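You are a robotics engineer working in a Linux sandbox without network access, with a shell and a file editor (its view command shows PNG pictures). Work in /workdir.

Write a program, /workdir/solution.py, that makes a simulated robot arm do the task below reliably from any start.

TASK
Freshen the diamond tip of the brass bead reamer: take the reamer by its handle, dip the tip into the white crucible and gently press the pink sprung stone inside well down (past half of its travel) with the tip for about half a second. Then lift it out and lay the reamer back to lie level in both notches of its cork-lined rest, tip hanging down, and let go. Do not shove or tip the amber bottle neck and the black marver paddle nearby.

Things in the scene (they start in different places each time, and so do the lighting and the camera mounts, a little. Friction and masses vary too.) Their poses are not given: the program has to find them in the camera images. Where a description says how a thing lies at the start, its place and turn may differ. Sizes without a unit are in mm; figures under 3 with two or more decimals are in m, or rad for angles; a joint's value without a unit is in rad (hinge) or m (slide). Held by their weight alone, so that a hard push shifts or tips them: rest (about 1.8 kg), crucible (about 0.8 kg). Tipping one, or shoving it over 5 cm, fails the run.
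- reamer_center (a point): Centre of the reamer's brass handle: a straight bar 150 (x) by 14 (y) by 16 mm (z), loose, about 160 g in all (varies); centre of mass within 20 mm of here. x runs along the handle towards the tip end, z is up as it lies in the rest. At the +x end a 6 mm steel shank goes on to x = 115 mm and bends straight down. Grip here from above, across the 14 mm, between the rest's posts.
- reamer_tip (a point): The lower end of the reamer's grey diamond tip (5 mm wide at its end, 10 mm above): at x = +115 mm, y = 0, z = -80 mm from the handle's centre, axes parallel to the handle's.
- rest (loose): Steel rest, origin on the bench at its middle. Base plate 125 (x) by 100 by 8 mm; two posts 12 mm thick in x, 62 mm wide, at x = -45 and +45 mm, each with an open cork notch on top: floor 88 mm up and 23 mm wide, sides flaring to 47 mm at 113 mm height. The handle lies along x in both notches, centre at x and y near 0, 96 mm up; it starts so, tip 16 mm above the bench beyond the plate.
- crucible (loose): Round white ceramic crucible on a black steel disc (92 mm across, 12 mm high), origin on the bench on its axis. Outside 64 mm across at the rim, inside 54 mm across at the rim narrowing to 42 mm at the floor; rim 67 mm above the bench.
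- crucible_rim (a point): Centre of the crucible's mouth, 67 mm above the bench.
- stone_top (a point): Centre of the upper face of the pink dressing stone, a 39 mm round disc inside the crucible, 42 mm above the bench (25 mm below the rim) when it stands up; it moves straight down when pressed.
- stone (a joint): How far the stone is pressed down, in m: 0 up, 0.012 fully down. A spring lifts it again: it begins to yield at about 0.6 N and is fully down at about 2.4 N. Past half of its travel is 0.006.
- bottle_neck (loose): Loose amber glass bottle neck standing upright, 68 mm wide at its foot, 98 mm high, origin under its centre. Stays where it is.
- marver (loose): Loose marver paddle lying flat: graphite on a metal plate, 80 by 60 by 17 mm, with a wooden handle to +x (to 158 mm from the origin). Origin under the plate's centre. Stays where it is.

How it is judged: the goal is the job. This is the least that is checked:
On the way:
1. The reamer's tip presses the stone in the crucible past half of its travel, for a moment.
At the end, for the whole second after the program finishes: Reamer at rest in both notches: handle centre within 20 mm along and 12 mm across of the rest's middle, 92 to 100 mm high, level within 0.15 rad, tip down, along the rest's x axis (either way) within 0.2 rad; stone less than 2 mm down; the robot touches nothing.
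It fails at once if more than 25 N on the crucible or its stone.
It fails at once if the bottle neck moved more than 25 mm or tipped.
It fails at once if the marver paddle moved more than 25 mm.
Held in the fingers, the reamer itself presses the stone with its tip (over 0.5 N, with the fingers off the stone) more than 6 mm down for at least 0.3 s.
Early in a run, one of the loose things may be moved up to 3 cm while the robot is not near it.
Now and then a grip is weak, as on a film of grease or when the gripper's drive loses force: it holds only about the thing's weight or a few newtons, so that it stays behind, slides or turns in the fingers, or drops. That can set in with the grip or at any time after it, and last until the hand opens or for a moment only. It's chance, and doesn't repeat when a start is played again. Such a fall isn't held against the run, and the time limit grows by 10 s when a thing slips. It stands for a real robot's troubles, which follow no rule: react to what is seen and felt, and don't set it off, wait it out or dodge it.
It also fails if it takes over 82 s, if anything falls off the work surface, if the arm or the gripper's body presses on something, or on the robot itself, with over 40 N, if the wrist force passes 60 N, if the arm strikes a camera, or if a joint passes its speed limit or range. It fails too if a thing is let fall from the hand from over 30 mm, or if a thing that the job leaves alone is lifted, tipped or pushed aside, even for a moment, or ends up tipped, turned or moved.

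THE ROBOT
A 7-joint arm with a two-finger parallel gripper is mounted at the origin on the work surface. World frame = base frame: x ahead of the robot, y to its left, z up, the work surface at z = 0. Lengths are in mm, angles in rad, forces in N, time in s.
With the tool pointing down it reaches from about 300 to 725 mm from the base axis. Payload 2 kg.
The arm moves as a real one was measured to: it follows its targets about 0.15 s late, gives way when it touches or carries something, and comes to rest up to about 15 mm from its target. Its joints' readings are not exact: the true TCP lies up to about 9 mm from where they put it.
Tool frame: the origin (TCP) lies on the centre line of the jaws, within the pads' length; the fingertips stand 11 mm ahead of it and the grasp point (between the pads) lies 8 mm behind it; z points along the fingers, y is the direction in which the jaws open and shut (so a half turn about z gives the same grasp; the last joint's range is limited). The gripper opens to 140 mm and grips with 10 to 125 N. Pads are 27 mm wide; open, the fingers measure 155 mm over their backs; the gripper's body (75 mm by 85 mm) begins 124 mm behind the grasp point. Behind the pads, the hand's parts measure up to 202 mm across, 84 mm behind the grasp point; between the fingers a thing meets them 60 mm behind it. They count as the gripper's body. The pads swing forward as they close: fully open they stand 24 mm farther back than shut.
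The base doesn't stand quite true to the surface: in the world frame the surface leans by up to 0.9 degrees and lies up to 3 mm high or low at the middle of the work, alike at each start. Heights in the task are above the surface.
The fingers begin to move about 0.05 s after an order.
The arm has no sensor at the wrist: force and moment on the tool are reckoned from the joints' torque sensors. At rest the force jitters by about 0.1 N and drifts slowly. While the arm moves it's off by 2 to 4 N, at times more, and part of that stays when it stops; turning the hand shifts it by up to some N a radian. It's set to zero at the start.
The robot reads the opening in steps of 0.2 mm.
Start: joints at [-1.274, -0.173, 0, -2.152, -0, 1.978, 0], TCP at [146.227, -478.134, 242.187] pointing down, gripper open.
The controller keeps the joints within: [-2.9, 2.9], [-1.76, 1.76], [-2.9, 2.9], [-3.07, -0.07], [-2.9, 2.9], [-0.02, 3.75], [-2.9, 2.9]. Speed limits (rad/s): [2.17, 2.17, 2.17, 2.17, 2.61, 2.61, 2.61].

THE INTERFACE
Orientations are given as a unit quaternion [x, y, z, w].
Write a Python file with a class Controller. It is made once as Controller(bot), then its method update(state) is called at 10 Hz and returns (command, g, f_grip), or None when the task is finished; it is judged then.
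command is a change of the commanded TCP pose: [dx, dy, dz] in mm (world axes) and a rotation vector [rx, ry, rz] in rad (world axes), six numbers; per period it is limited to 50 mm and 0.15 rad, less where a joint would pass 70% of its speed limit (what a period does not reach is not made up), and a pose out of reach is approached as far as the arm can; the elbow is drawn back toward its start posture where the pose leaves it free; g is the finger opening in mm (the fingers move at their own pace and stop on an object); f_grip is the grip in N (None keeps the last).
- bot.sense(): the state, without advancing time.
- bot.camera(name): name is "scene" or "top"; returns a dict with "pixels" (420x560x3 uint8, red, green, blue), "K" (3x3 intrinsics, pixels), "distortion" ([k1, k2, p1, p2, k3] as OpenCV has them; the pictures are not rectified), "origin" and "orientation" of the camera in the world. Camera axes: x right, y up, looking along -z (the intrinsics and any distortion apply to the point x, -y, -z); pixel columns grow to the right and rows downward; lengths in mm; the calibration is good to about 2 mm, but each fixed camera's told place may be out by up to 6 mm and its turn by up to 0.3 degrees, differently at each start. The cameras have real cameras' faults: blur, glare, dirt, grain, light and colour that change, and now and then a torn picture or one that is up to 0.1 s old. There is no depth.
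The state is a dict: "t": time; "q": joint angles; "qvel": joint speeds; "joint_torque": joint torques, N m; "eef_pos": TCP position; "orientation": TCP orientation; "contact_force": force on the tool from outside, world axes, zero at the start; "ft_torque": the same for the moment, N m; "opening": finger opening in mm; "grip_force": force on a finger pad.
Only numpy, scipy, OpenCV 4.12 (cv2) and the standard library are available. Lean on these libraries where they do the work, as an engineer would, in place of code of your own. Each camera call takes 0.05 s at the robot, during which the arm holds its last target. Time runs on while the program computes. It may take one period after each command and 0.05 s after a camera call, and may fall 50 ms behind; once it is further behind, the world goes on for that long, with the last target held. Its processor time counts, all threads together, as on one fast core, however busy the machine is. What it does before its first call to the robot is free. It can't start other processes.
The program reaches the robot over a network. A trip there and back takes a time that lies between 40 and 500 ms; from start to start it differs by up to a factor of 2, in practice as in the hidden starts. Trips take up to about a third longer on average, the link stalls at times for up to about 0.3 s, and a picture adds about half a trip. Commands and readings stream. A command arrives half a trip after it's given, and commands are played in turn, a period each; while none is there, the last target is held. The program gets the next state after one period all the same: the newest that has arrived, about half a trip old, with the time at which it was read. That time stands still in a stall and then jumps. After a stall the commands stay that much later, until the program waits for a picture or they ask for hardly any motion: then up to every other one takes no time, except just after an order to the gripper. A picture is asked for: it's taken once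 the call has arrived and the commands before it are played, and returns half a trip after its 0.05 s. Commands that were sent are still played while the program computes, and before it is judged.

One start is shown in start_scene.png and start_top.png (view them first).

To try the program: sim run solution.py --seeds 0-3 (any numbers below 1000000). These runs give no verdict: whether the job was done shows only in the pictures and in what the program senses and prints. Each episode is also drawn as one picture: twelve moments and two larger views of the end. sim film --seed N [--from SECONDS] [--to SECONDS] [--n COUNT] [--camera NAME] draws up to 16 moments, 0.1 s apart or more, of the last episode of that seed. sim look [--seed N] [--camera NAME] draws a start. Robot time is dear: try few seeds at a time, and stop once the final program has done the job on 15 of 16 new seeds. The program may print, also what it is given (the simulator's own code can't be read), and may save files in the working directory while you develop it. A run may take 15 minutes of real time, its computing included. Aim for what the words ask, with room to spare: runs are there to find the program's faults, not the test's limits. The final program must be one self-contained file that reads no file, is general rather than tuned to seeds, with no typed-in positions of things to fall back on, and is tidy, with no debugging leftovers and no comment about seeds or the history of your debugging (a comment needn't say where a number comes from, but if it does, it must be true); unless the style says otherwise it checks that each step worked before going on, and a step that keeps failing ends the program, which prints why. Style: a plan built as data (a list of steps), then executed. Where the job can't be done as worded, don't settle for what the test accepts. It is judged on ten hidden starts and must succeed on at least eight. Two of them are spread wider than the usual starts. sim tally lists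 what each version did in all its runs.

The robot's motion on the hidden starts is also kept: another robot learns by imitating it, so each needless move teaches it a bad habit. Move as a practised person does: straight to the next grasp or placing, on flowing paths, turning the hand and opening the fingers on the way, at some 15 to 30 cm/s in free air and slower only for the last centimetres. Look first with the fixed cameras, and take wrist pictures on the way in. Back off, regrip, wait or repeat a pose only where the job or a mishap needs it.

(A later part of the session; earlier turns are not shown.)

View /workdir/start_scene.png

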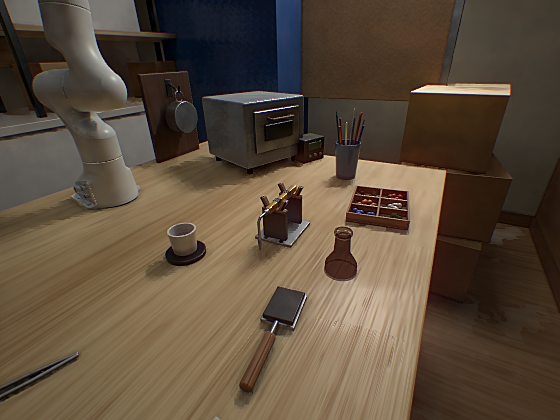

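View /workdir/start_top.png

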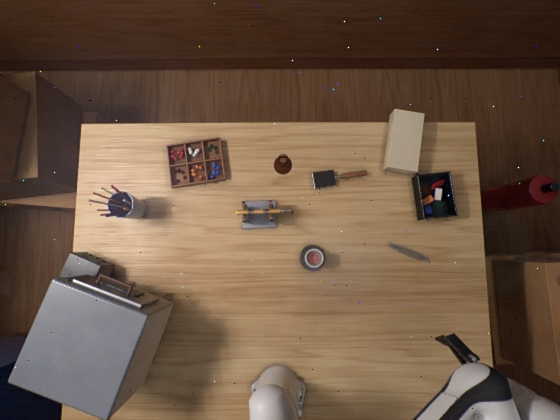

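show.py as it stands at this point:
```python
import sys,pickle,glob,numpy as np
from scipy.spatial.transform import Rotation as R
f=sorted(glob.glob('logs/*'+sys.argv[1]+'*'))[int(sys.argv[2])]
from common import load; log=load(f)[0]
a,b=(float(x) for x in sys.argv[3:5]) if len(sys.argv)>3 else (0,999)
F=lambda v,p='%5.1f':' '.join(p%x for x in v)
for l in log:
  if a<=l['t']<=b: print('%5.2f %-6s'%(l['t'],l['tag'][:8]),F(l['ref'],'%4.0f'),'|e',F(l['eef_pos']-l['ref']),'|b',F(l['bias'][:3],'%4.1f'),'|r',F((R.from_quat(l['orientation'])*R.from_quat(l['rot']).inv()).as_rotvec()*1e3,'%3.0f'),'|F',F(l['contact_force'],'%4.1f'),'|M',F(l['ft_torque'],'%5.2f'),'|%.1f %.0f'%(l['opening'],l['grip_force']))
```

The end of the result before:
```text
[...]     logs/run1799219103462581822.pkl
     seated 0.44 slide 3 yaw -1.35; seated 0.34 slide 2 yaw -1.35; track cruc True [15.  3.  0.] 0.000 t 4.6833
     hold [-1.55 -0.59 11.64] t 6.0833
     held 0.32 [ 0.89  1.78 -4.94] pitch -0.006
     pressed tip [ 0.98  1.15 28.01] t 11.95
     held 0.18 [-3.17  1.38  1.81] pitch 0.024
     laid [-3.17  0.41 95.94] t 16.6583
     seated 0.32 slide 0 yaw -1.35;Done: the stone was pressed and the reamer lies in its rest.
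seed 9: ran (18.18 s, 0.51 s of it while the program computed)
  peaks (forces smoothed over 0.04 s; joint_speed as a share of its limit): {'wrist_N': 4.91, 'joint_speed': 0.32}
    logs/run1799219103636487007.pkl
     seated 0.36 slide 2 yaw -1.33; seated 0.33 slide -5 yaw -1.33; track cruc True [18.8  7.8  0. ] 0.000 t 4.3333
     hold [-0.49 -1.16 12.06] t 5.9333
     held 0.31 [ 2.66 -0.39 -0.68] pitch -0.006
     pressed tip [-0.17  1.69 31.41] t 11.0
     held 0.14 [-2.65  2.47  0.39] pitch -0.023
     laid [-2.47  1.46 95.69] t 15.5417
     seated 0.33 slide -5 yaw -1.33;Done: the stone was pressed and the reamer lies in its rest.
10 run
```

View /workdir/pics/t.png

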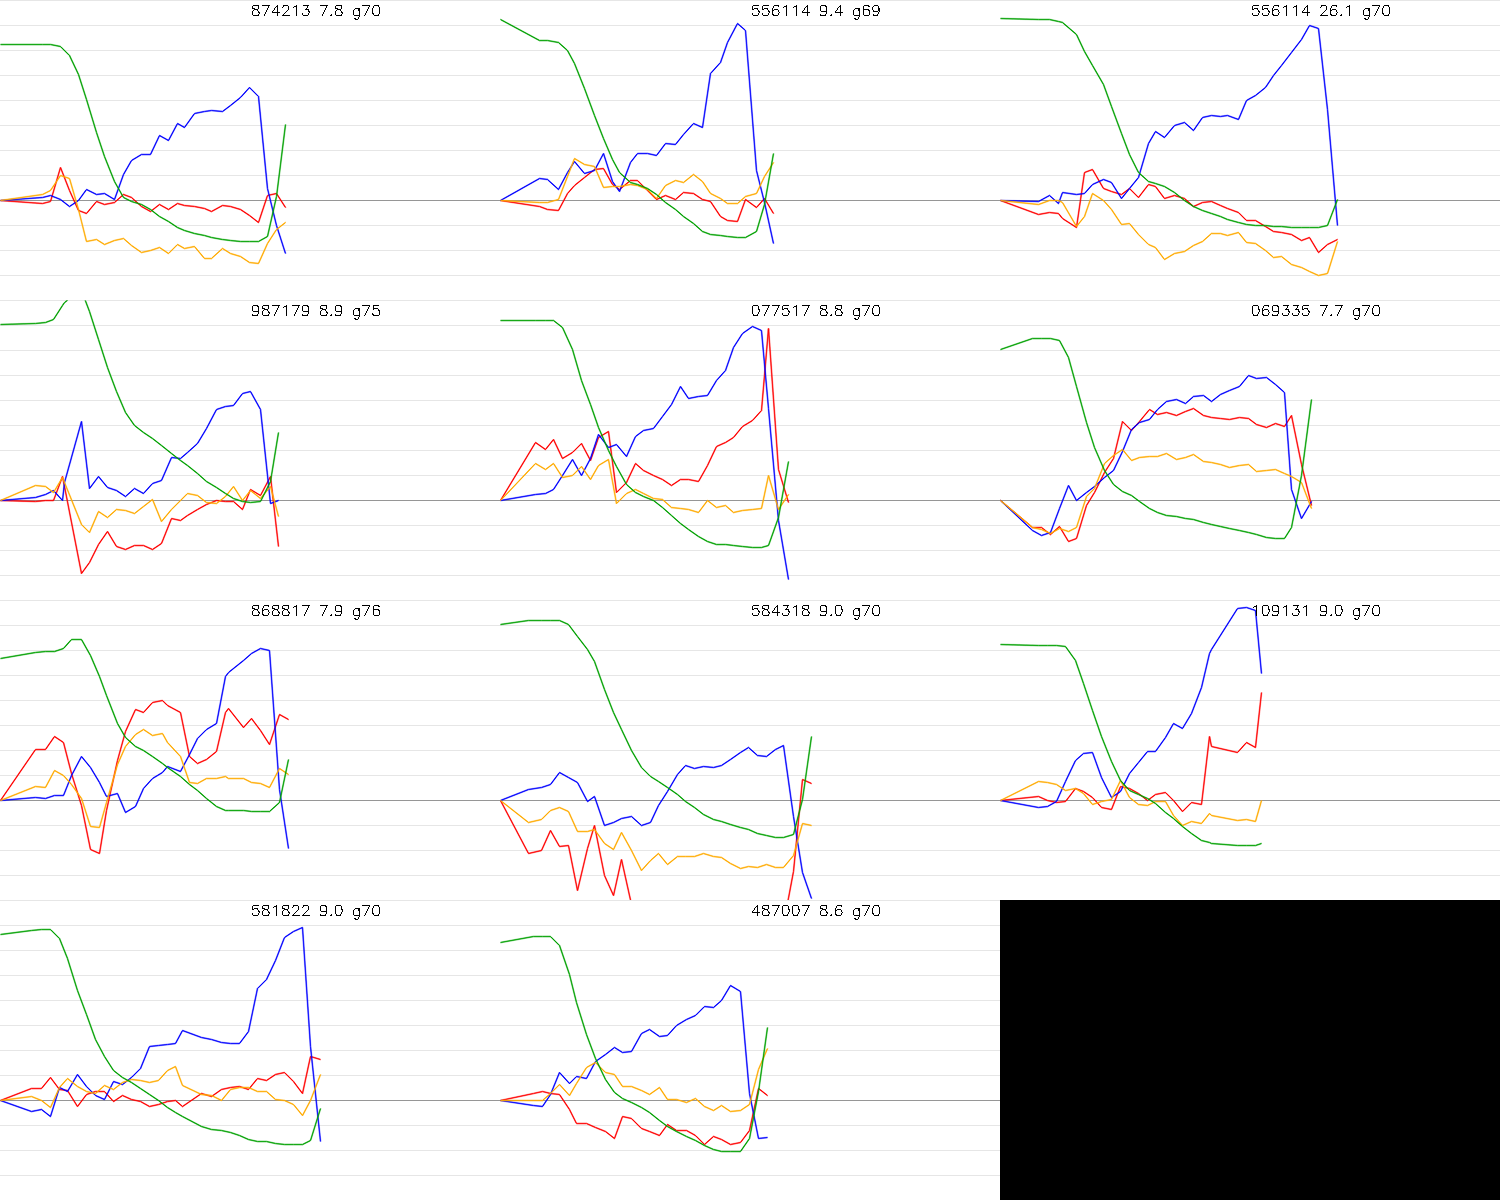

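```bash
cd /workdir; python3 show.py 987179 0 3.9 9.0; echo; python3 show.py 868817 0 5.5 7.5;echo; python3 show.py 556114 0 19.4 21; echo;  python3 show.py 069335 0 7.5 17
```

```text
 3.95 reach   589  143  167 |e -36.7 -57.2  44.9 |b -1.5  1.2  1.7 |r -37 -45  82 |F -1.5 -2.4  1.4 |M  0.21  0.03  0.22 |54.9 0
 4.06 reach   589  143  154 |e -19.2 -32.9  54.0 |b -1.5  1.2  1.7 |r -30 -52  61 |F  0.6 -2.8  0.8 |M  0.28  0.01  0.24 |54.9 0
 4.17 reach   589  143  146 |e  -5.3 -12.5  53.8 |b -1.5  1.2  1.7 |r -21 -51  42 |F -1.3 -2.1  2.2 |M  0.39  0.01  0.29 |54.9 0
 4.27 reach   589  143  143 |e   0.8  -2.0  42.9 |b -2.1  0.7  0.6 |r -14 -36  28 |F  0.9 -1.2  2.7 |M  0.34 -0.05  0.19 |54.9 0
 4.37 grip    589  143  140 |e  -1.8   0.7  25.7 |b -1.5  0.7  1.8 |r -12  -7  19 |F  1.8 -1.4  2.4 |M  0.21  0.14  0.07 |54.9 0
 4.70 grip    589  143  133 |e  -3.7   0.6   1.8 |b -1.1  0.6  3.0 |r  -9  21  13 |F  0.6 -0.7  2.7 |M  0.13  0.06  0.04 |54.9 0
 4.80 grip    589  143  124 |e  -3.6   1.5  10.9 |b -0.6  0.5  3.7 |r  -9  20  13 |F  0.9 -0.5  2.1 |M  0.16  0.07  0.03 |54.9 0
 4.89 grip    589  143  115 |e  -3.2   1.3  19.8 |b -0.1  0.3  3.7 |r -10  19  13 |F  1.0 -0.7  2.2 |M  0.16  0.08  0.02 |54.9 0
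 4.98 grip    589  143  107 |e  -2.1  -0.0  27.4 |b  0.1  0.3  3.7 |r -13  17  11 |F  0.9 -0.3  2.5 |M  0.14  0.06  0.00 |54.9 0
 5.08 grip    589  143   98 |e  -1.4  -2.1  32.1 |b  0.3  0.6  3.7 |r -17  13   9 |F  1.3 -0.1  2.3 |M  0.11  0.03 -0.02 |54.9 0
 5.19 grip    589  143   91 |e  -1.9  -4.1  31.5 |b  0.5  1.1  3.7 |r -19  10   8 |F  0.7 -1.0  2.7 |M  0.15  0.09  0.04 |54.9 0
 5.28 grip    589  143   88 |e  -2.4  -4.7  25.8 |b  0.8  1.8  3.7 |r -20   7   7 |F -0.4 -1.4  2.2 |M  0.17  0.05  0.10 |54.9 0
 5.38 grip    589  143   88 |e  -2.4  -4.7  16.5 |b  1.1  2.4  3.7 |r -18   5   6 |F -1.5 -1.2  1.9 |M  0.18 -0.01  0.12 |54.9 0
 5.48 grip    589  143   88 |e  -2.1  -4.6   7.6 |b  1.3  3.1  3.7 |r -17   3   6 |F -1.6 -1.1  2.0 |M  0.17  0.01  0.14 |54.9 0
 5.59 grip    589  143   88 |e  -1.5  -4.4  -0.1 |b  1.5  3.7  3.7 |r -16   1   6 |F -2.0 -0.9  1.1 |M  0.16 -0.02  0.12 |54.9 0
 5.70 grip    589  143   88 |e  -0.3  -4.1  -3.2 |b  1.5  4.2  4.2 |r -16  -2   4 |F -1.5 -1.4  1.8 |M  0.19 -0.00  0.15 |54.9 0
 5.80 grip    589  143   88 |e   0.4  -2.9  -3.7 |b  1.5  4.6  4.6 |r -13  -4   1 |F -1.9 -2.0  2.5 |M  0.19  0.00  0.19 |54.9 0
 5.90 grip    589  143   88 |e   0.7  -1.8  -4.3 |b  1.4  4.8  5.2 |r -11  -4  -3 |F -2.1 -1.8  2.4 |M  0.21 -0.01  0.20 |54.9 0
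 6.00 grip    589  143   88 |e   0.8  -1.0  -4.9 |b  1.4  4.9  5.9 |r  -9  -4  -8 |F -1.9 -1.9  2.4 |M  0.20  0.02  0.19 |54.9 0
 6.10 grip    589  143   88 |e   0.9  -0.5  -5.3 |b  1.3  4.9  6.7 |r  -7  -4 -13 |F -1.7 -1.6  2.0 |M  0.18 -0.01  0.17 |54.9 0
 6.19 grip    589  143   88 |e   1.0  -0.3  -5.1 |b  1.2  4.9  7.4 |r  -6  -4 -17 |F -1.8 -1.7  2.0 |M  0.18  0.00  0.18 |54.9 0
 6.29 grip    589  143   88 |e   1.1  -0.2  -4.4 |b  1.1  4.9  8.0 |r  -6  -5 -21 |F -1.1 -2.1  1.5 |M  0.18 -0.03  0.18 |54.9 0
 6.39 grip    589  143   88 |e   1.4  -0.2  -3.4 |b  1.1  4.9  8.0 |r  -5  -6 -25 |F -1.0 -2.1  0.8 |M  0.16 -0.05  0.18 |54.9 0
 6.49 grip    589  143   88 |e   1.7  -0.1  -2.6 |b  1.1  4.9  8.0 |r  -5  -7 -26 |F -1.5 -2.1  0.6 |M  0.14 -0.11  0.19 |54.9 0
 6.58 grip    589  143   88 |e   1.8  -0.2  -1.9 |b  1.1  4.9  8.0 |r  -4  -7 -25 |F -1.5 -2.0  0.3 |M  0.13 -0.12  0.18 |54.1 0
 6.70 grip    589  143   88 |e   2.0  -0.4  -1.4 |b  1.1  4.9  8.0 |r  -4  -8 -23 |F -1.5 -1.9  0.3 |M  0.11 -0.13  0.18 |26.5 0
 6.78 to_cruci  589  143   91 |e   2.5  -0.4  -3.4 |b  1.1  4.9  8.0 |r  -3  -9 -23 |F  0.5 -1.9 -0.5 |M  0.22 -0.57  0.21 |11.2 70
 6.88 to_cruci  589  143   99 |e   2.5  -0.4 -11.2 |b  1.1  4.9  8.0 |r  -4  -9 -23 |F -1.1 -1.8 -1.6 |M  0.13 -0.00  0.15 |11.2 70
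 6.98 to_cruci  589  143  112 |e   2.4  -0.5 -24.7 |b  1.1  4.9  8.0 |r  -4  -9 -23 |F -0.9 -1.7  0.5 |M  0.10 -0.09  0.15 |11.2 70
 7.09 to_cruci  589  143  130 |e   2.3  -0.5 -43.0 |b  1.1  4.9  8.0 |r  -3  -8 -23 |F -1.0 -2.0 -0.7 |M  0.07 -0.11  0.16 |13.1 23
 7.18 to_cruci  589  143  150 |e   2.1   0.7 -60.2 |b  1.1  4.9  8.0 |r   3  -7 -25 |F -2.4 -2.0 -2.7 |M  0.06  0.01  0.16 |13.1 22
 7.30 to_cruci  590  140  169 |e   5.1   7.4 -64.9 |b  1.1  4.9  8.0 |r  16  -9 -23 |F -1.8 -2.1 -2.8 |M  0.07 -0.25  0.21 |10.8 75
 7.39 to_cruci  590  130  184 |e   6.8  18.3 -62.6 |b  0.1  4.1  8.0 |r  22 -11 -17 |F -0.7 -0.1 -3.5 |M -0.03 -0.29  0.04 |10.8 75
 7.49 to_cruci  590  115  193 |e   6.6  33.7 -50.9 |b  0.1  4.1  8.0 |r  24 -12 -13 |F -1.8 -0.5 -3.1 |M -0.03 -0.30  0.10 |10.8 75
 7.60 to_cruci  591   96  196 |e   5.2  51.8 -31.4 |b  0.1  4.1  8.0 |r  23 -13 -10 |F -1.3 -1.2 -2.3 |M  0.09 -0.20  0.15 |10.8 75
 7.68 to_cruci  592   75  196 |e   3.8  69.3 -15.3 |b  0.1  4.1  8.0 |r  21 -13  -7 |F -1.5 -0.9 -2.8 |M  0.21 -0.29  0.19 |10.8 75
 7.80 to_cruci  592   48  196 |e   1.1  81.5   1.1 |b  0.1  4.1  8.0 |r  15  -9  -4 |F -1.1  1.1 -2.1 |M  0.09 -0.31  0.04 |10.8 75
 7.90 to_cruci  593   21  196 |e  -3.8  89.1   5.2 |b  0.1  4.1  8.0 |r   9   5  -3 |F -0.9 -0.7 -0.2 |M  0.12 -0.27  0.12 |10.8 75
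 7.99 to_cruci  594   -1  195 |e  -6.8  91.8   3.4 |b  0.1  4.1  8.0 |r   7  18  -2 |F -0.5 -1.0 -1.6 |M  0.16 -0.16  0.12 |10.8 75
 8.10 to_cruci  594  -17  189 |e  -5.6  83.5   6.6 |b  0.1  4.1  8.0 |r  10  21  -3 |F -1.3  0.0 -0.8 |M  0.14  0.00  0.06 |10.8 75
 8.18 to_cruci  595  -26  180 |e  -1.6  70.9  16.4 |b  0.1  4.1  8.0 |r  14  14  -5 |F -1.0 -0.1 -1.5 |M  0.11 -0.31  0.08 |10.8 75
 8.30 to_cruci  595  -27  169 |e   0.6  40.9  28.9 |b  0.1  4.1  8.0 |r  17  11  -9 |F -1.2 -0.5 -1.9 |M -0.14 -0.28  0.03 |10.8 75
 8.39 to_cruci  595  -27  161 |e   0.5  20.5  35.9 |b  0.1  4.1  8.0 |r  19  10 -12 |F -0.2 -2.2 -0.9 |M -0.20 -0.18  0.08 |10.8 75
 8.49 to_cruci  595  -27  158 |e  -0.9   6.4  34.0 |b  0.1  4.5  7.6 |r  21  10 -14 |F  1.0 -3.4 -0.3 |M -0.19 -0.10  0.09 |10.8 75
 8.59 to_cruci  595  -27  158 |e  -2.9   1.4  24.0 |b  0.5  4.6  7.5 |r  21  12 -13 |F -0.3 -3.8 -0.9 |M -0.14 -0.11  0.17 |10.8 75
 8.70 to_cruci  595  -27  158 |e  -3.7   1.9  10.0 |b  1.0  4.4  7.5 |r  21  14 -12 |F -1.1 -2.6 -1.6 |M  0.12 -0.11  0.22 |10.8 75
 8.79 to_cruci  595  -27  158 |e  -3.2   2.5   1.0 |b  1.4  4.1  7.5 |r  21  14 -11 |F -0.0 -3.6 -2.8 |M  0.12 -0.13  0.24 |10.8 75
 8.90 press   595  -27  157 |e  -1.9   3.1  -1.4 |b  1.4  3.4  7.7 |r  30   8 -10 |F  0.4 -3.0 -2.3 |M  0.11 -0.11  0.20 |10.8 75

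 5.55 grip    523  129   88 |e  -1.7   0.4  -2.7 |b  3.4  1.8  2.7 |r  -1   3   4 |F -0.8 -1.5  1.6 |M  0.06  0.32  0.32 |54.9 0
 5.65 grip    523  129   88 |e  -0.7   0.3  -3.3 |b  3.4  1.8  2.7 |r  -2   0   4 |F -0.3 -1.8  1.7 |M -0.01  0.20  0.29 |54.1 0
 5.73 grip    523  129   88 |e  -0.2   0.3  -3.5 |b  3.4  1.8  2.7 |r  -3  -1   5 |F -0.5 -1.5  1.8 |M  0.05  0.24  0.25 |34.8 0
 5.85 to_cruci  523  129   91 |e   1.8   0.4  -5.9 |b  3.4  1.8  2.7 |r  -4  -7   4 |F  0.5 -2.0  0.6 |M -0.14 -0.11  0.31 |11.4 69
 5.95 to_cruci  523  129   99 |e   1.8   0.2 -14.2 |b  3.4  1.8  2.7 |r  -6  -7   5 |F -0.5 -1.3  3.4 |M  0.04  0.19  0.18 |11.4 70
 6.06 to_cruci  523  129  113 |e   1.8   0.1 -27.9 |b  3.4  1.8  2.7 |r  -8  -8   5 |F -0.5 -0.6  3.3 |M  0.20  0.11  0.12 |11.4 70
 6.14 to_cruci  523  129  131 |e   1.8  -0.0 -46.9 |b  3.4  1.8  2.7 |r  -9  -8   6 |F  0.7 -0.5  1.7 |M  0.21 -0.16  0.15 |12.9 28
 6.25 to_cruci  523  129  151 |e   2.0   0.8 -65.3 |b  3.4  1.8  2.7 |r  -6  -7  -1 |F -0.7 -1.2 -2.6 |M -0.03  0.17  0.05 |12.9 27
 6.36 to_cruci  525  125  171 |e   4.1   7.0 -73.6 |b  3.4  1.8  2.7 |r   2 -10 -11 |F  0.3 -0.7 -4.1 |M -0.14 -0.21  0.07 |11.0 75
 6.45 to_cruci  529  115  184 |e   3.2  17.5 -71.6 |b  3.4  1.8  2.7 |r   4 -13 -14 |F -0.2 -2.1 -4.0 |M -0.41 -0.21  0.36 |11.0 75
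 6.54 to_cruci  536  100  192 |e  -2.3  32.3 -60.5 |b  3.4  1.8  2.7 |r   3 -15 -17 |F -0.8 -1.8 -4.3 |M -0.46 -0.20  0.36 |11.0 75
 6.65 to_cruci  544   82  194 |e -10.4  48.8 -38.5 |b  3.4  1.8  2.7 |r   1 -17 -18 |F -0.3 -0.6 -4.1 |M -0.29 -0.29  0.16 |11.0 75
 6.75 to_cruci  554   60  194 |e -19.3  64.8 -17.8 |b  3.4  1.8  2.7 |r  -2 -20 -20 |F  0.4  1.0 -2.4 |M -0.00 -0.26 -0.00 |11.0 75
 6.86 to_cruci  565   35  194 |e -27.3  76.4  -1.4 |b  3.4  1.8  2.7 |r  -4 -22 -23 |F  0.2  1.4 -1.6 |M  0.13 -0.19 -0.13 |11.0 75
 6.94 to_cruci  576   10  194 |e -34.4  87.0   5.0 |b  3.4  1.8  2.7 |r  -4 -22 -24 |F  1.2  1.3 -0.7 |M  0.17 -0.23 -0.23 |11.0 75
 7.06 to_cruci  586  -12  192 |e -37.9  85.2   7.1 |b  3.4  1.8  2.7 |r  -3 -20 -20 |F -1.3  1.0 -1.0 |M  0.29  0.21  0.08 |11.0 75
 7.16 to_cruci  593  -27  187 |e -36.9  77.4  10.4 |b  3.4  1.8  2.7 |r  -7 -19 -14 |F -0.9  0.4 -1.3 |M  0.25  0.23  0.09 |11.0 75
 7.25 to_cruci  596  -36  179 |e -30.5  61.2  18.3 |b  3.4  1.8  2.7 |r -12 -22 -11 |F  0.1  0.3 -1.0 |M  0.26  0.12 -0.04 |11.0 76
 7.35 to_cruci  597  -37  167 |e -19.4  36.4  29.6 |b  3.4  1.8  2.7 |r -14 -25 -10 |F -0.0 -1.3 -0.6 |M  0.02  0.11  0.11 |11.0 76
 7.45 to_cruci  597  -37  159 |e  -8.1  14.8  36.9 |b  3.4  1.8  2.7 |r -13 -29  -8 |F  0.1 -1.8 -2.2 |M -0.18  0.01 -0.01 |11.0 76

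19.49 grip    460  309   88 |e   0.3  -0.4   0.5 |b  1.9  2.4  6.9 |r   9   4 -24 |F  2.1 -0.6  0.7 |M -0.06 -0.13  0.16 |54.9 0
19.59 grip    460  309   88 |e   0.4  -0.2   0.5 |b  1.9  2.4  6.9 |r   9   3 -24 |F  1.8 -0.9  0.4 |M -0.07 -0.08  0.15 |54.1 0
19.69 grip    460  309   88 |e   0.5  -0.2   0.5 |b  1.9  2.4  6.9 |r   9   3 -24 |F  1.7 -0.8  0.7 |M -0.06 -0.10  0.14 |30.5 0
19.79 to_cruci  460  309   91 |e   1.1   0.1  -1.6 |b  1.9  2.4  6.9 |r  10   1 -24 |F  3.0 -1.1 -0.5 |M -0.17 -0.54  0.13 |10.8 70
19.89 to_cruci  460  309   98 |e   1.1   0.0  -9.3 |b  1.9  2.4  6.9 |r  10   1 -24 |F  1.6 -1.0  0.1 |M -0.05 -0.11  0.13 |10.8 70
19.99 to_cruci  460  309  111 |e   1.1  -0.0 -22.1 |b  1.9  2.4  6.9 |r  10   1 -24 |F  1.4 -0.8  1.1 |M  0.09 -0.01  0.11 |10.8 70
20.08 to_cruci  460  309  129 |e   1.0  -0.1 -40.0 |b  1.9  2.4  6.9 |r   9   1 -24 |F  1.4 -1.1 -1.4 |M -0.01 -0.10  0.11 |13.4 16
20.18 to_cruci  460  309  148 |e   1.4   0.2 -58.3 |b  1.9  2.4  6.9 |r  10  -0 -23 |F  0.3 -1.9 -3.5 |M -0.11  0.12  0.11 |13.4 13
20.29 to_cruci  460  307  167 |e   5.1   4.7 -67.2 |b  1.9  2.4  6.9 |r  13  -6 -23 |F  0.5 -0.9 -4.5 |M  0.11  0.07  0.06 |13.4 11
20.39 to_cruci  460  299  183 |e   8.2  14.3 -65.9 |b  0.7  1.9  6.9 |r  15 -11 -23 |F  1.6  1.2 -3.2 |M  0.22 -0.05  0.13 |5.1 0
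20.48 search  460  299  183 |e   9.7  15.2 -46.6 |b  0.7  1.9  6.9 |r  17 -15 -23 |F  1.6 -0.0 -2.4 |M  0.18 -0.08  0.11 |0.0 0
20.57 reach   460  299  181 |e   9.6  14.3 -26.2 |b  0.7  1.9  6.9 |r  17 -17 -24 |F  2.1  0.2 -0.5 |M  0.09 -0.08  0.18 |0.0 0
20.95 reach   460  301  174 |e   3.6  -2.5  21.8 |b  0.7  1.9  6.9 |r  10  -8 -24 |F  0.7 -0.1  0.1 |M -0.01 -0.04  0.06 |54.9 0

 7.52 to_cruci  672   26  156 |e   0.4  -4.4   1.9 |b  0.6  3.3  3.0 |r  -4  -3  -6 |F  0.1  3.0 -3.2 |M  0.53 -0.06 -0.11 |11.4 70
 7.62 to_cruci  672   26  156 |e  -0.1  -3.0  -8.0 |b  0.6  3.6  4.1 |r  -5   6  -4 |F  1.2  2.9 -3.6 |M  0.51 -0.28 -0.13 |11.4 70
 7.72 press   672   27  154 |e  -0.7  -3.2  -7.0 |b  0.6  4.0  5.3 |r  -9   8  -3 |F  1.0  2.6 -2.5 |M  0.41 -0.31 -0.12 |11.4 70
 8.07 press   674   29  146 |e  -1.3  -5.3   2.3 |b  0.6  4.3  6.4 |r -19   5  -2 |F  1.4  3.6 -3.7 |M  0.53 -0.38 -0.17 |11.4 70
 8.18 press   674   29  138 |e  -1.7  -5.9  10.3 |b  0.6  4.8  7.1 |r -20   5  -2 |F  1.3  3.7 -3.9 |M  0.53 -0.38 -0.18 |11.4 70
 8.28 press   674   29  133 |e  -1.7  -6.0  16.1 |b  0.6  5.5  7.3 |r -21   5  -2 |F  1.6  3.8 -3.8 |M  0.56 -0.40 -0.19 |11.4 70
 8.38 press   674   29  127 |e  -1.8  -5.3  21.5 |b  0.7  6.0  7.4 |r -21   6  -1 |F  1.9  3.6 -2.8 |M  0.52 -0.42 -0.20 |11.4 70
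 8.47 press   674   29  121 |e  -1.7  -3.7  23.5 |b  0.8  6.4  7.5 |r -19   6  -1 |F  1.4  3.8 -1.9 |M  0.60 -0.34 -0.17 |11.4 70
 8.57 press   674   29  116 |e  -1.6  -3.6  20.9 |b  1.0  6.9  7.5 |r -19   7  -1 |F  1.9  3.6 -2.5 |M  0.57 -0.42 -0.19 |11.4 70
 8.68 press   674   29  114 |e  -1.2  -4.4  14.4 |b  1.1  7.5  7.5 |r -20   7  -2 |F  2.2  2.3 -2.2 |M  0.42 -0.45 -0.18 |11.4 70
 8.77 press   674   29  112 |e  -0.8  -4.6  10.5 |b  1.2  8.2  7.5 |r -19   7  -4 |F  1.8  2.0 -1.9 |M  0.37 -0.37 -0.14 |11.4 70
 8.88 press   674   29  110 |e  -0.4  -4.1   7.2 |b  1.2  8.7  7.5 |r -16   6  -7 |F  1.5  1.1 -1.6 |M  0.29 -0.30 -0.10 |11.4 70
 8.97 press   674   29  108 |e  -0.3  -3.3   6.1 |b  1.2  9.1  7.5 |r -13   5  -9 |F  1.3  0.8 -1.3 |M  0.23 -0.27 -0.09 |11.4 70
 9.07 press   674   29  107 |e  -0.1  -2.7   6.4 |b  1.2  9.5  7.5 |r -12   3 -11 |F  1.3  0.5 -0.5 |M  0.06 -0.23 -0.09 |11.4 70
 9.18 press   674   29  106 |e   0.0  -2.6   6.4 |b  1.2  9.5  7.5 |r -11   2 -13 |F  1.2  1.0  0.3 |M  0.10 -0.21 -0.08 |11.4 70
 9.27 press   674   29  105 |e   0.0  -2.4   5.8 |b  1.2  9.5  7.5 |r -10   1 -14 |F  1.3  0.9  0.6 |M  0.05 -0.25 -0.08 |11.4 70
 9.38 press   674   29  105 |e  -0.1  -2.2   4.8 |b  1.2  9.5  7.5 |r  -9  -0 -15 |F  1.1  0.8  0.8 |M  0.00 -0.23 -0.05 |11.4 70
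 9.47 press   674   29  104 |e  -0.0  -2.2   4.3 |b  1.2  9.5  7.5 |r  -9  -1 -16 |F  1.2  0.8  1.1 |M  0.02 -0.24 -0.06 |11.4 70
 9.57 press   674   29  103 |e   0.0  -2.2   4.3 |b  1.2  9.5  7.5 |r  -9  -1 -17 |F  1.1  0.8  1.5 |M  0.02 -0.22 -0.06 |11.4 70
 9.68 press   674   29  103 |e   0.1  -2.2   4.6 |b  1.2  9.5  7.5 |r  -9  -2 -18 |F  1.5  0.9  1.5 |M  0.02 -0.28 -0.07 |11.4 70
 9.78 press   674   29  102 |e   0.1  -2.2   4.9 |b  1.2  9.5  7.5 |r  -9  -2 -19 |F  1.5  0.8  1.4 |M  0.00 -0.28 -0.06 |11.4 70
 9.87 press   674   29  102 |e   0.2  -2.1   5.0 |b  1.2  9.5  7.5 |r  -9  -2 -19 |F  1.7  0.7  1.7 |M -0.02 -0.31 -0.07 |11.4 70
 9.97 press   674   29  101 |e   0.2  -2.1   5.0 |b  1.2  9.5  7.5 |r  -9  -2 -20 |F  1.9  0.9  1.7 |M  0.01 -0.36 -0.09 |11.4 70
10.07 press   674   29  100 |e   0.3  -2.1   5.1 |b  1.2  9.5  7.5 |r  -9  -3 -20 |F  1.5  1.0  1.5 |M  0.02 -0.31 -0.07 |11.4 70
10.17 press   674   29  100 |e   0.3  -2.1   5.2 |b  1.2  9.5  7.5 |r -10  -3 -20 |F  1.5  1.1  1.7 |M  0.03 -0.29 -0.06 |11.4 70
10.27 press   674   29   99 |e   0.3  -2.1   5.3 |b  1.2  9.5  7.5 |r -10  -3 -21 |F  1.3  1.3  1.9 |M  0.05 -0.25 -0.06 |11.4 70
10.38 press   674   29   99 |e   0.3  -2.1   5.3 |b  1.2  9.5  7.5 |r -10  -3 -21 |F  1.2  1.2  2.1 |M  0.04 -0.22 -0.04 |11.4 70
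10.47 press   674   29   99 |e   0.3  -2.1   4.8 |b  1.2  9.5  7.5 |r -10  -3 -20 |F  1.0  1.2  2.5 |M  0.05 -0.20 -0.04 |11.4 70
10.57 to_rest  674   29  101 |e   0.3  -2.1   1.7 |b  1.2  9.5  7.5 |r -10  -3 -20 |F  1.2  1.5  2.4 |M  0.08 -0.21 -0.05 |11.4 70
10.68 to_rest  674   29  109 |e   0.3  -2.1  -6.8 |b  1.2  9.5  7.5 |r -10  -3 -20 |F  1.2  1.4  2.4 |M  0.09 -0.21 -0.05 |11.4 70
10.78 to_rest  674   29  122 |e   0.3  -2.1 -20.4 |b  1.2  9.5  7.5 |r -10  -3 -20 |F  0.9  1.4  2.2 |M  0.07 -0.19 -0.04 |11.4 70
10.88 to_rest  674   29  141 |e   0.3  -2.1 -38.7 |b  1.2  9.5  7.5 |r -10  -3 -21 |F  0.9  1.6  1.8 |M  0.08 -0.20 -0.03 |11.4 70
10.96 to_rest  673   30  160 |e   3.1  -2.5 -55.4 |b  1.2  9.5  7.5 |r  -8  -7 -20 |F -0.2  1.9 -2.1 |M  0.09  0.13 -0.15 |11.4 70
11.07 to_rest  667   32  178 |e  12.9  -3.7 -59.3 |b  1.2  9.5  7.5 |r  -2 -14 -11 |F  1.2  1.9 -3.2 |M  0.26 -0.25 -0.10 |11.4 70
11.18 to_rest  656   36  189 |e  25.5  -5.3 -51.1 |b  0.1  9.3  7.5 |r   7 -18   8 |F  1.2  3.0 -2.5 |M  0.45 -0.22 -0.12 |11.4 70
11.27 to_rest  640   43  194 |e  40.8  -8.9 -37.9 |b  0.1  9.3  7.5 |r  15 -19  31 |F  1.1  3.2 -1.9 |M  0.44 -0.22 -0.09 |11.4 70
11.38 to_rest  622   50  195 |e  50.0 -11.0 -21.0 |b  0.1  9.3  7.5 |r  28  -6  57 |F  0.8  3.4  0.4 |M  0.52 -0.20 -0.14 |11.4 70
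11.47 to_rest  601   58  194 |e  59.8 -13.8 -12.8 |b  0.1  9.3  7.5 |r  36  13  94 |F  1.3  2.2 -0.6 |M  0.33 -0.22 -0.16 |11.4 70
11.57 to_rest  581   66  192 |e  72.2 -13.6  -2.1 |b  0.1  9.3  7.5 |r  39  11 118 |F  2.4  2.4 -2.8 |M  0.23 -0.52 -0.15 |11.4 70
11.68 to_rest  566   72  185 |e  75.6 -10.9  12.2 |b  0.1  9.3  7.5 |r  39   9 122 |F  4.1  3.1 -1.4 |M  0.35 -0.76 -0.24 |11.4 70
11.77 to_rest  558   75  173 |e  67.5  -6.2  25.9 |b  0.1  9.3  7.5 |r  38  14 110 |F  4.2  2.9 -1.0 |M  0.37 -0.76 -0.27 |11.4 70
11.87 to_rest  555   76  157 |e  48.4   1.6  40.1 |b  0.1  9.3  7.5 |r  36  21  82 |F  3.2  2.8 -1.5 |M  0.35 -0.62 -0.25 |11.4 70
11.97 to_rest  555   76  144 |e  25.7   9.8  48.5 |b  0.1  9.3  7.5 |r  33  24  50 |F  1.5  4.5 -0.6 |M  0.64 -0.32 -0.23 |11.4 70
12.07 to_rest  555   76  136 |e   9.7  14.1  47.9 |b  0.1  9.3  7.5 |r  30  23  28 |F  1.7  4.1  0.3 |M  0.61 -0.40 -0.27 |11.4 70
12.17 to_rest  555   76  133 |e   0.8  14.9  37.8 |b  0.3  8.1  7.4 |r  29  20  15 |F  1.0  5.1  0.3 |M  0.79 -0.28 -0.23 |11.4 70
12.28 to_rest  555   76  133 |e  -4.3  13.8  18.9 |b  0.8  6.9  7.4 |r  29  19   8 |F  1.5  3.9 -1.6 |M  0.59 -0.37 -0.21 |11.4 70
12.37 to_rest  555   76  133 |e  -5.8  13.5   6.0 |b  1.7  5.7  7.4 |r  29  18   7 |F  1.6  4.5 -0.3 |M  0.81 -0.33 -0.20 |11.4 70
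12.47 to_rest  555   76  133 |e  -4.7  13.2  -1.6 |b  2.3  4.5  7.6 |r  30  15   5 |F  1.5  4.6 -1.3 |M  0.75 -0.34 -0.18 |11.4 70
12.56 lay_down  555   76  131 |e  -3.4  12.8  -0.0 |b  2.4  3.3  7.8 |r  30  11   3 |F  0.9  4.7 -0.5 |M  0.73 -0.24 -0.16 |11.4 70
12.93 lay_down  555   76  124 |e  -0.9  11.7   7.3 |b  2.5  2.1  8.0 |r  31   5  -6 |F  0.5  4.9 -0.8 |M  0.75 -0.19 -0.12 |11.4 70
13.03 lay_down  555   76  116 |e  -0.9  11.7  15.4 |b  2.6  0.9  8.0 |r  31   5  -6 |F  0.5  5.0 -0.8 |M  0.75 -0.19 -0.12 |11.4 70
13.14 lay_down  555   76  108 |e  -0.9  11.6  23.4 |b  2.6 -0.3  8.0 |r  31   5  -7 |F  0.7  5.2 -0.2 |M  0.79 -0.19 -0.11 |11.4 70
13.24 lay_down  555   76  102 |e  -1.4  10.6  28.0 |b  2.8 -1.5  8.0 |r  29   4  -7 |F  1.3  5.2  1.0 |M  0.86 -0.27 -0.16 |11.4 70
13.34 lay_down  555   76   95 |e  -2.7   8.7  28.4 |b  3.1 -2.7  8.0 |r  24   3  -5 |F  1.8  5.3  1.6 |M  0.92 -0.34 -0.21 |11.4 70
13.43 lay_down  555   76   91 |e  -3.6   7.0  24.4 |b  3.6 -3.7  8.0 |r  19   3  -4 |F  1.0  5.5 -0.1 |M  0.89 -0.24 -0.17 |11.4 70
13.54 lay_down  555   76   90 |e  -3.7   5.4  16.1 |b  4.1 -4.5  8.0 |r  13   3  -2 |F  0.7  4.2 -1.2 |M  0.70 -0.20 -0.12 |11.4 70
13.64 lay_down  555   76   88 |e  -2.9   4.0  10.9 |b  4.5 -5.0  8.0 |r   7   3   0 |F  1.3  5.7 -0.2 |M  0.99 -0.27 -0.17 |11.4 70
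13.74 lay_down  555   76   86 |e  -2.0   2.5   7.7 |b  4.5 -5.0  8.0 |r   3   2   1 |F  1.6  5.1 -0.7 |M  0.90 -0.32 -0.18 |11.4 70
13.83 lay_down  555   76   84 |e  -1.3   1.4   7.0 |b  4.5 -5.0  8.0 |r   0   1   2 |F  1.8  5.2 -0.9 |M  0.90 -0.36 -0.19 |11.4 70
13.94 lay_down  555   76   82 |e  -0.6   0.5   7.7 |b  4.5 -5.0  8.0 |r  -2  -0   2 |F  1.7  5.1 -0.6 |M  0.91 -0.34 -0.18 |11.4 70
14.03 lay_down  555   76   80 |e  -0.5   0.0   8.9 |b  4.5 -5.0  8.0 |r  -3  -1   3 |F  1.7  5.0 -0.1 |M  0.90 -0.34 -0.18 |11.4 70
14.12 lay_down  555   76   78 |e  -0.6  -0.2   9.4 |b  4.5 -5.0  8.0 |r  -4  -1   3 |F  1.7  4.9 -0.3 |M  0.87 -0.37 -0.19 |11.4 70
14.24 lay_down  555   76   77 |e  -0.8  -0.4   9.0 |b  4.5 -5.0  8.0 |r  -5  -1   3 |F  1.9  5.0  0.7 |M  0.88 -0.40 -0.18 |11.4 70
14.34 lay_down  555   76   75 |e  -0.4  -0.4  10.7 |b  4.5 -5.0  8.0 |r  -5  -2   3 |F  0.8  5.0  3.2 |M  0.95 -0.04 -0.17 |11.4 70
14.43 let_go  555   76   75 |e  -0.4  -0.4  10.7 |b  4.5 -5.0  8.0 |r  -6  -3   3 |F  0.5  5.1  4.7 |M  0.97  0.07 -0.17 |11.4 71
14.54 let_go  555   76   75 |e  -0.5  -0.4  10.6 |b  4.5 -5.0  8.0 |r  -6  -3   3 |F -0.2  5.2  6.9 |M  1.01  0.26 -0.16 |11.4 71
14.62 let_go  555   76   75 |e  -0.4  -0.5  10.2 |b  4.5 -5.0  8.0 |r  -7  -3   3 |F  1.9  5.6  2.2 |M  0.97 -0.34 -0.18 |17.4 0
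14.72 let_go  555   76   77 |e  -0.6  -1.3   3.8 |b  4.5 -5.0  8.0 |r  -9  -4   4 |F  1.8  5.0  0.7 |M  0.86 -0.35 -0.19 |42.2 0
14.83 let_go  555   76   84 |e  -0.5  -1.6  -6.5 |b  4.5 -5.0  8.0 |r  -9  -3   4 |F  1.7  4.4  1.1 |M  0.81 -0.32 -0.17 |54.9 0
14.94 let_go  555   76   96 |e  -0.2  -1.6 -18.8 |b  4.5 -5.0  8.0 |r  -9  -4   4 |F  1.9  4.2  1.5 |M  0.77 -0.36 -0.17 |54.9 0
15.03 let_go  555   76  112 |e  -0.2  -1.4 -35.1 |b  4.5 -5.0  8.0 |r  -9  -4   4 |F  1.9  4.2  0.9 |M  0.72 -0.37 -0.17 |54.9 0
15.13 let_go  555   76  129 |e   2.0  -1.0 -48.3 |b  4.5 -5.0  8.0 |r  -9  -9   4 |F  1.5  3.2 -2.3 |M  0.51 -0.31 -0.16 |54.9 0
15.23 let_go  555   76  140 |e   7.3  -0.4 -48.2 |b  4.5 -5.0  8.0 |r  -8 -18   4 |F  1.6  3.9 -2.8 |M  0.57 -0.32 -0.14 |54.9 0
15.34 let_go  555   76  147 |e  11.2  -0.3 -35.9 |b  4.5 -5.0  8.0 |r  -9 -24   4 |F  1.8  3.7 -1.3 |M  0.56 -0.31 -0.12 |54.9 0
15.43 let_go  555   76  150 |e  11.6  -0.6 -20.8 |b  4.5 -5.0  8.0 |r -10 -26   3 |F  0.9  3.8  0.5 |M  0.65 -0.17 -0.10 |54.9 0
15.54 end     555   76  150 |e  10.3  -0.8  -2.9 |b  4.5 -5.0  8.0 |r -11 -27   3 |F  1.7  2.9  0.2 |M  0.45 -0.31 -0.13 |54.9 0
```

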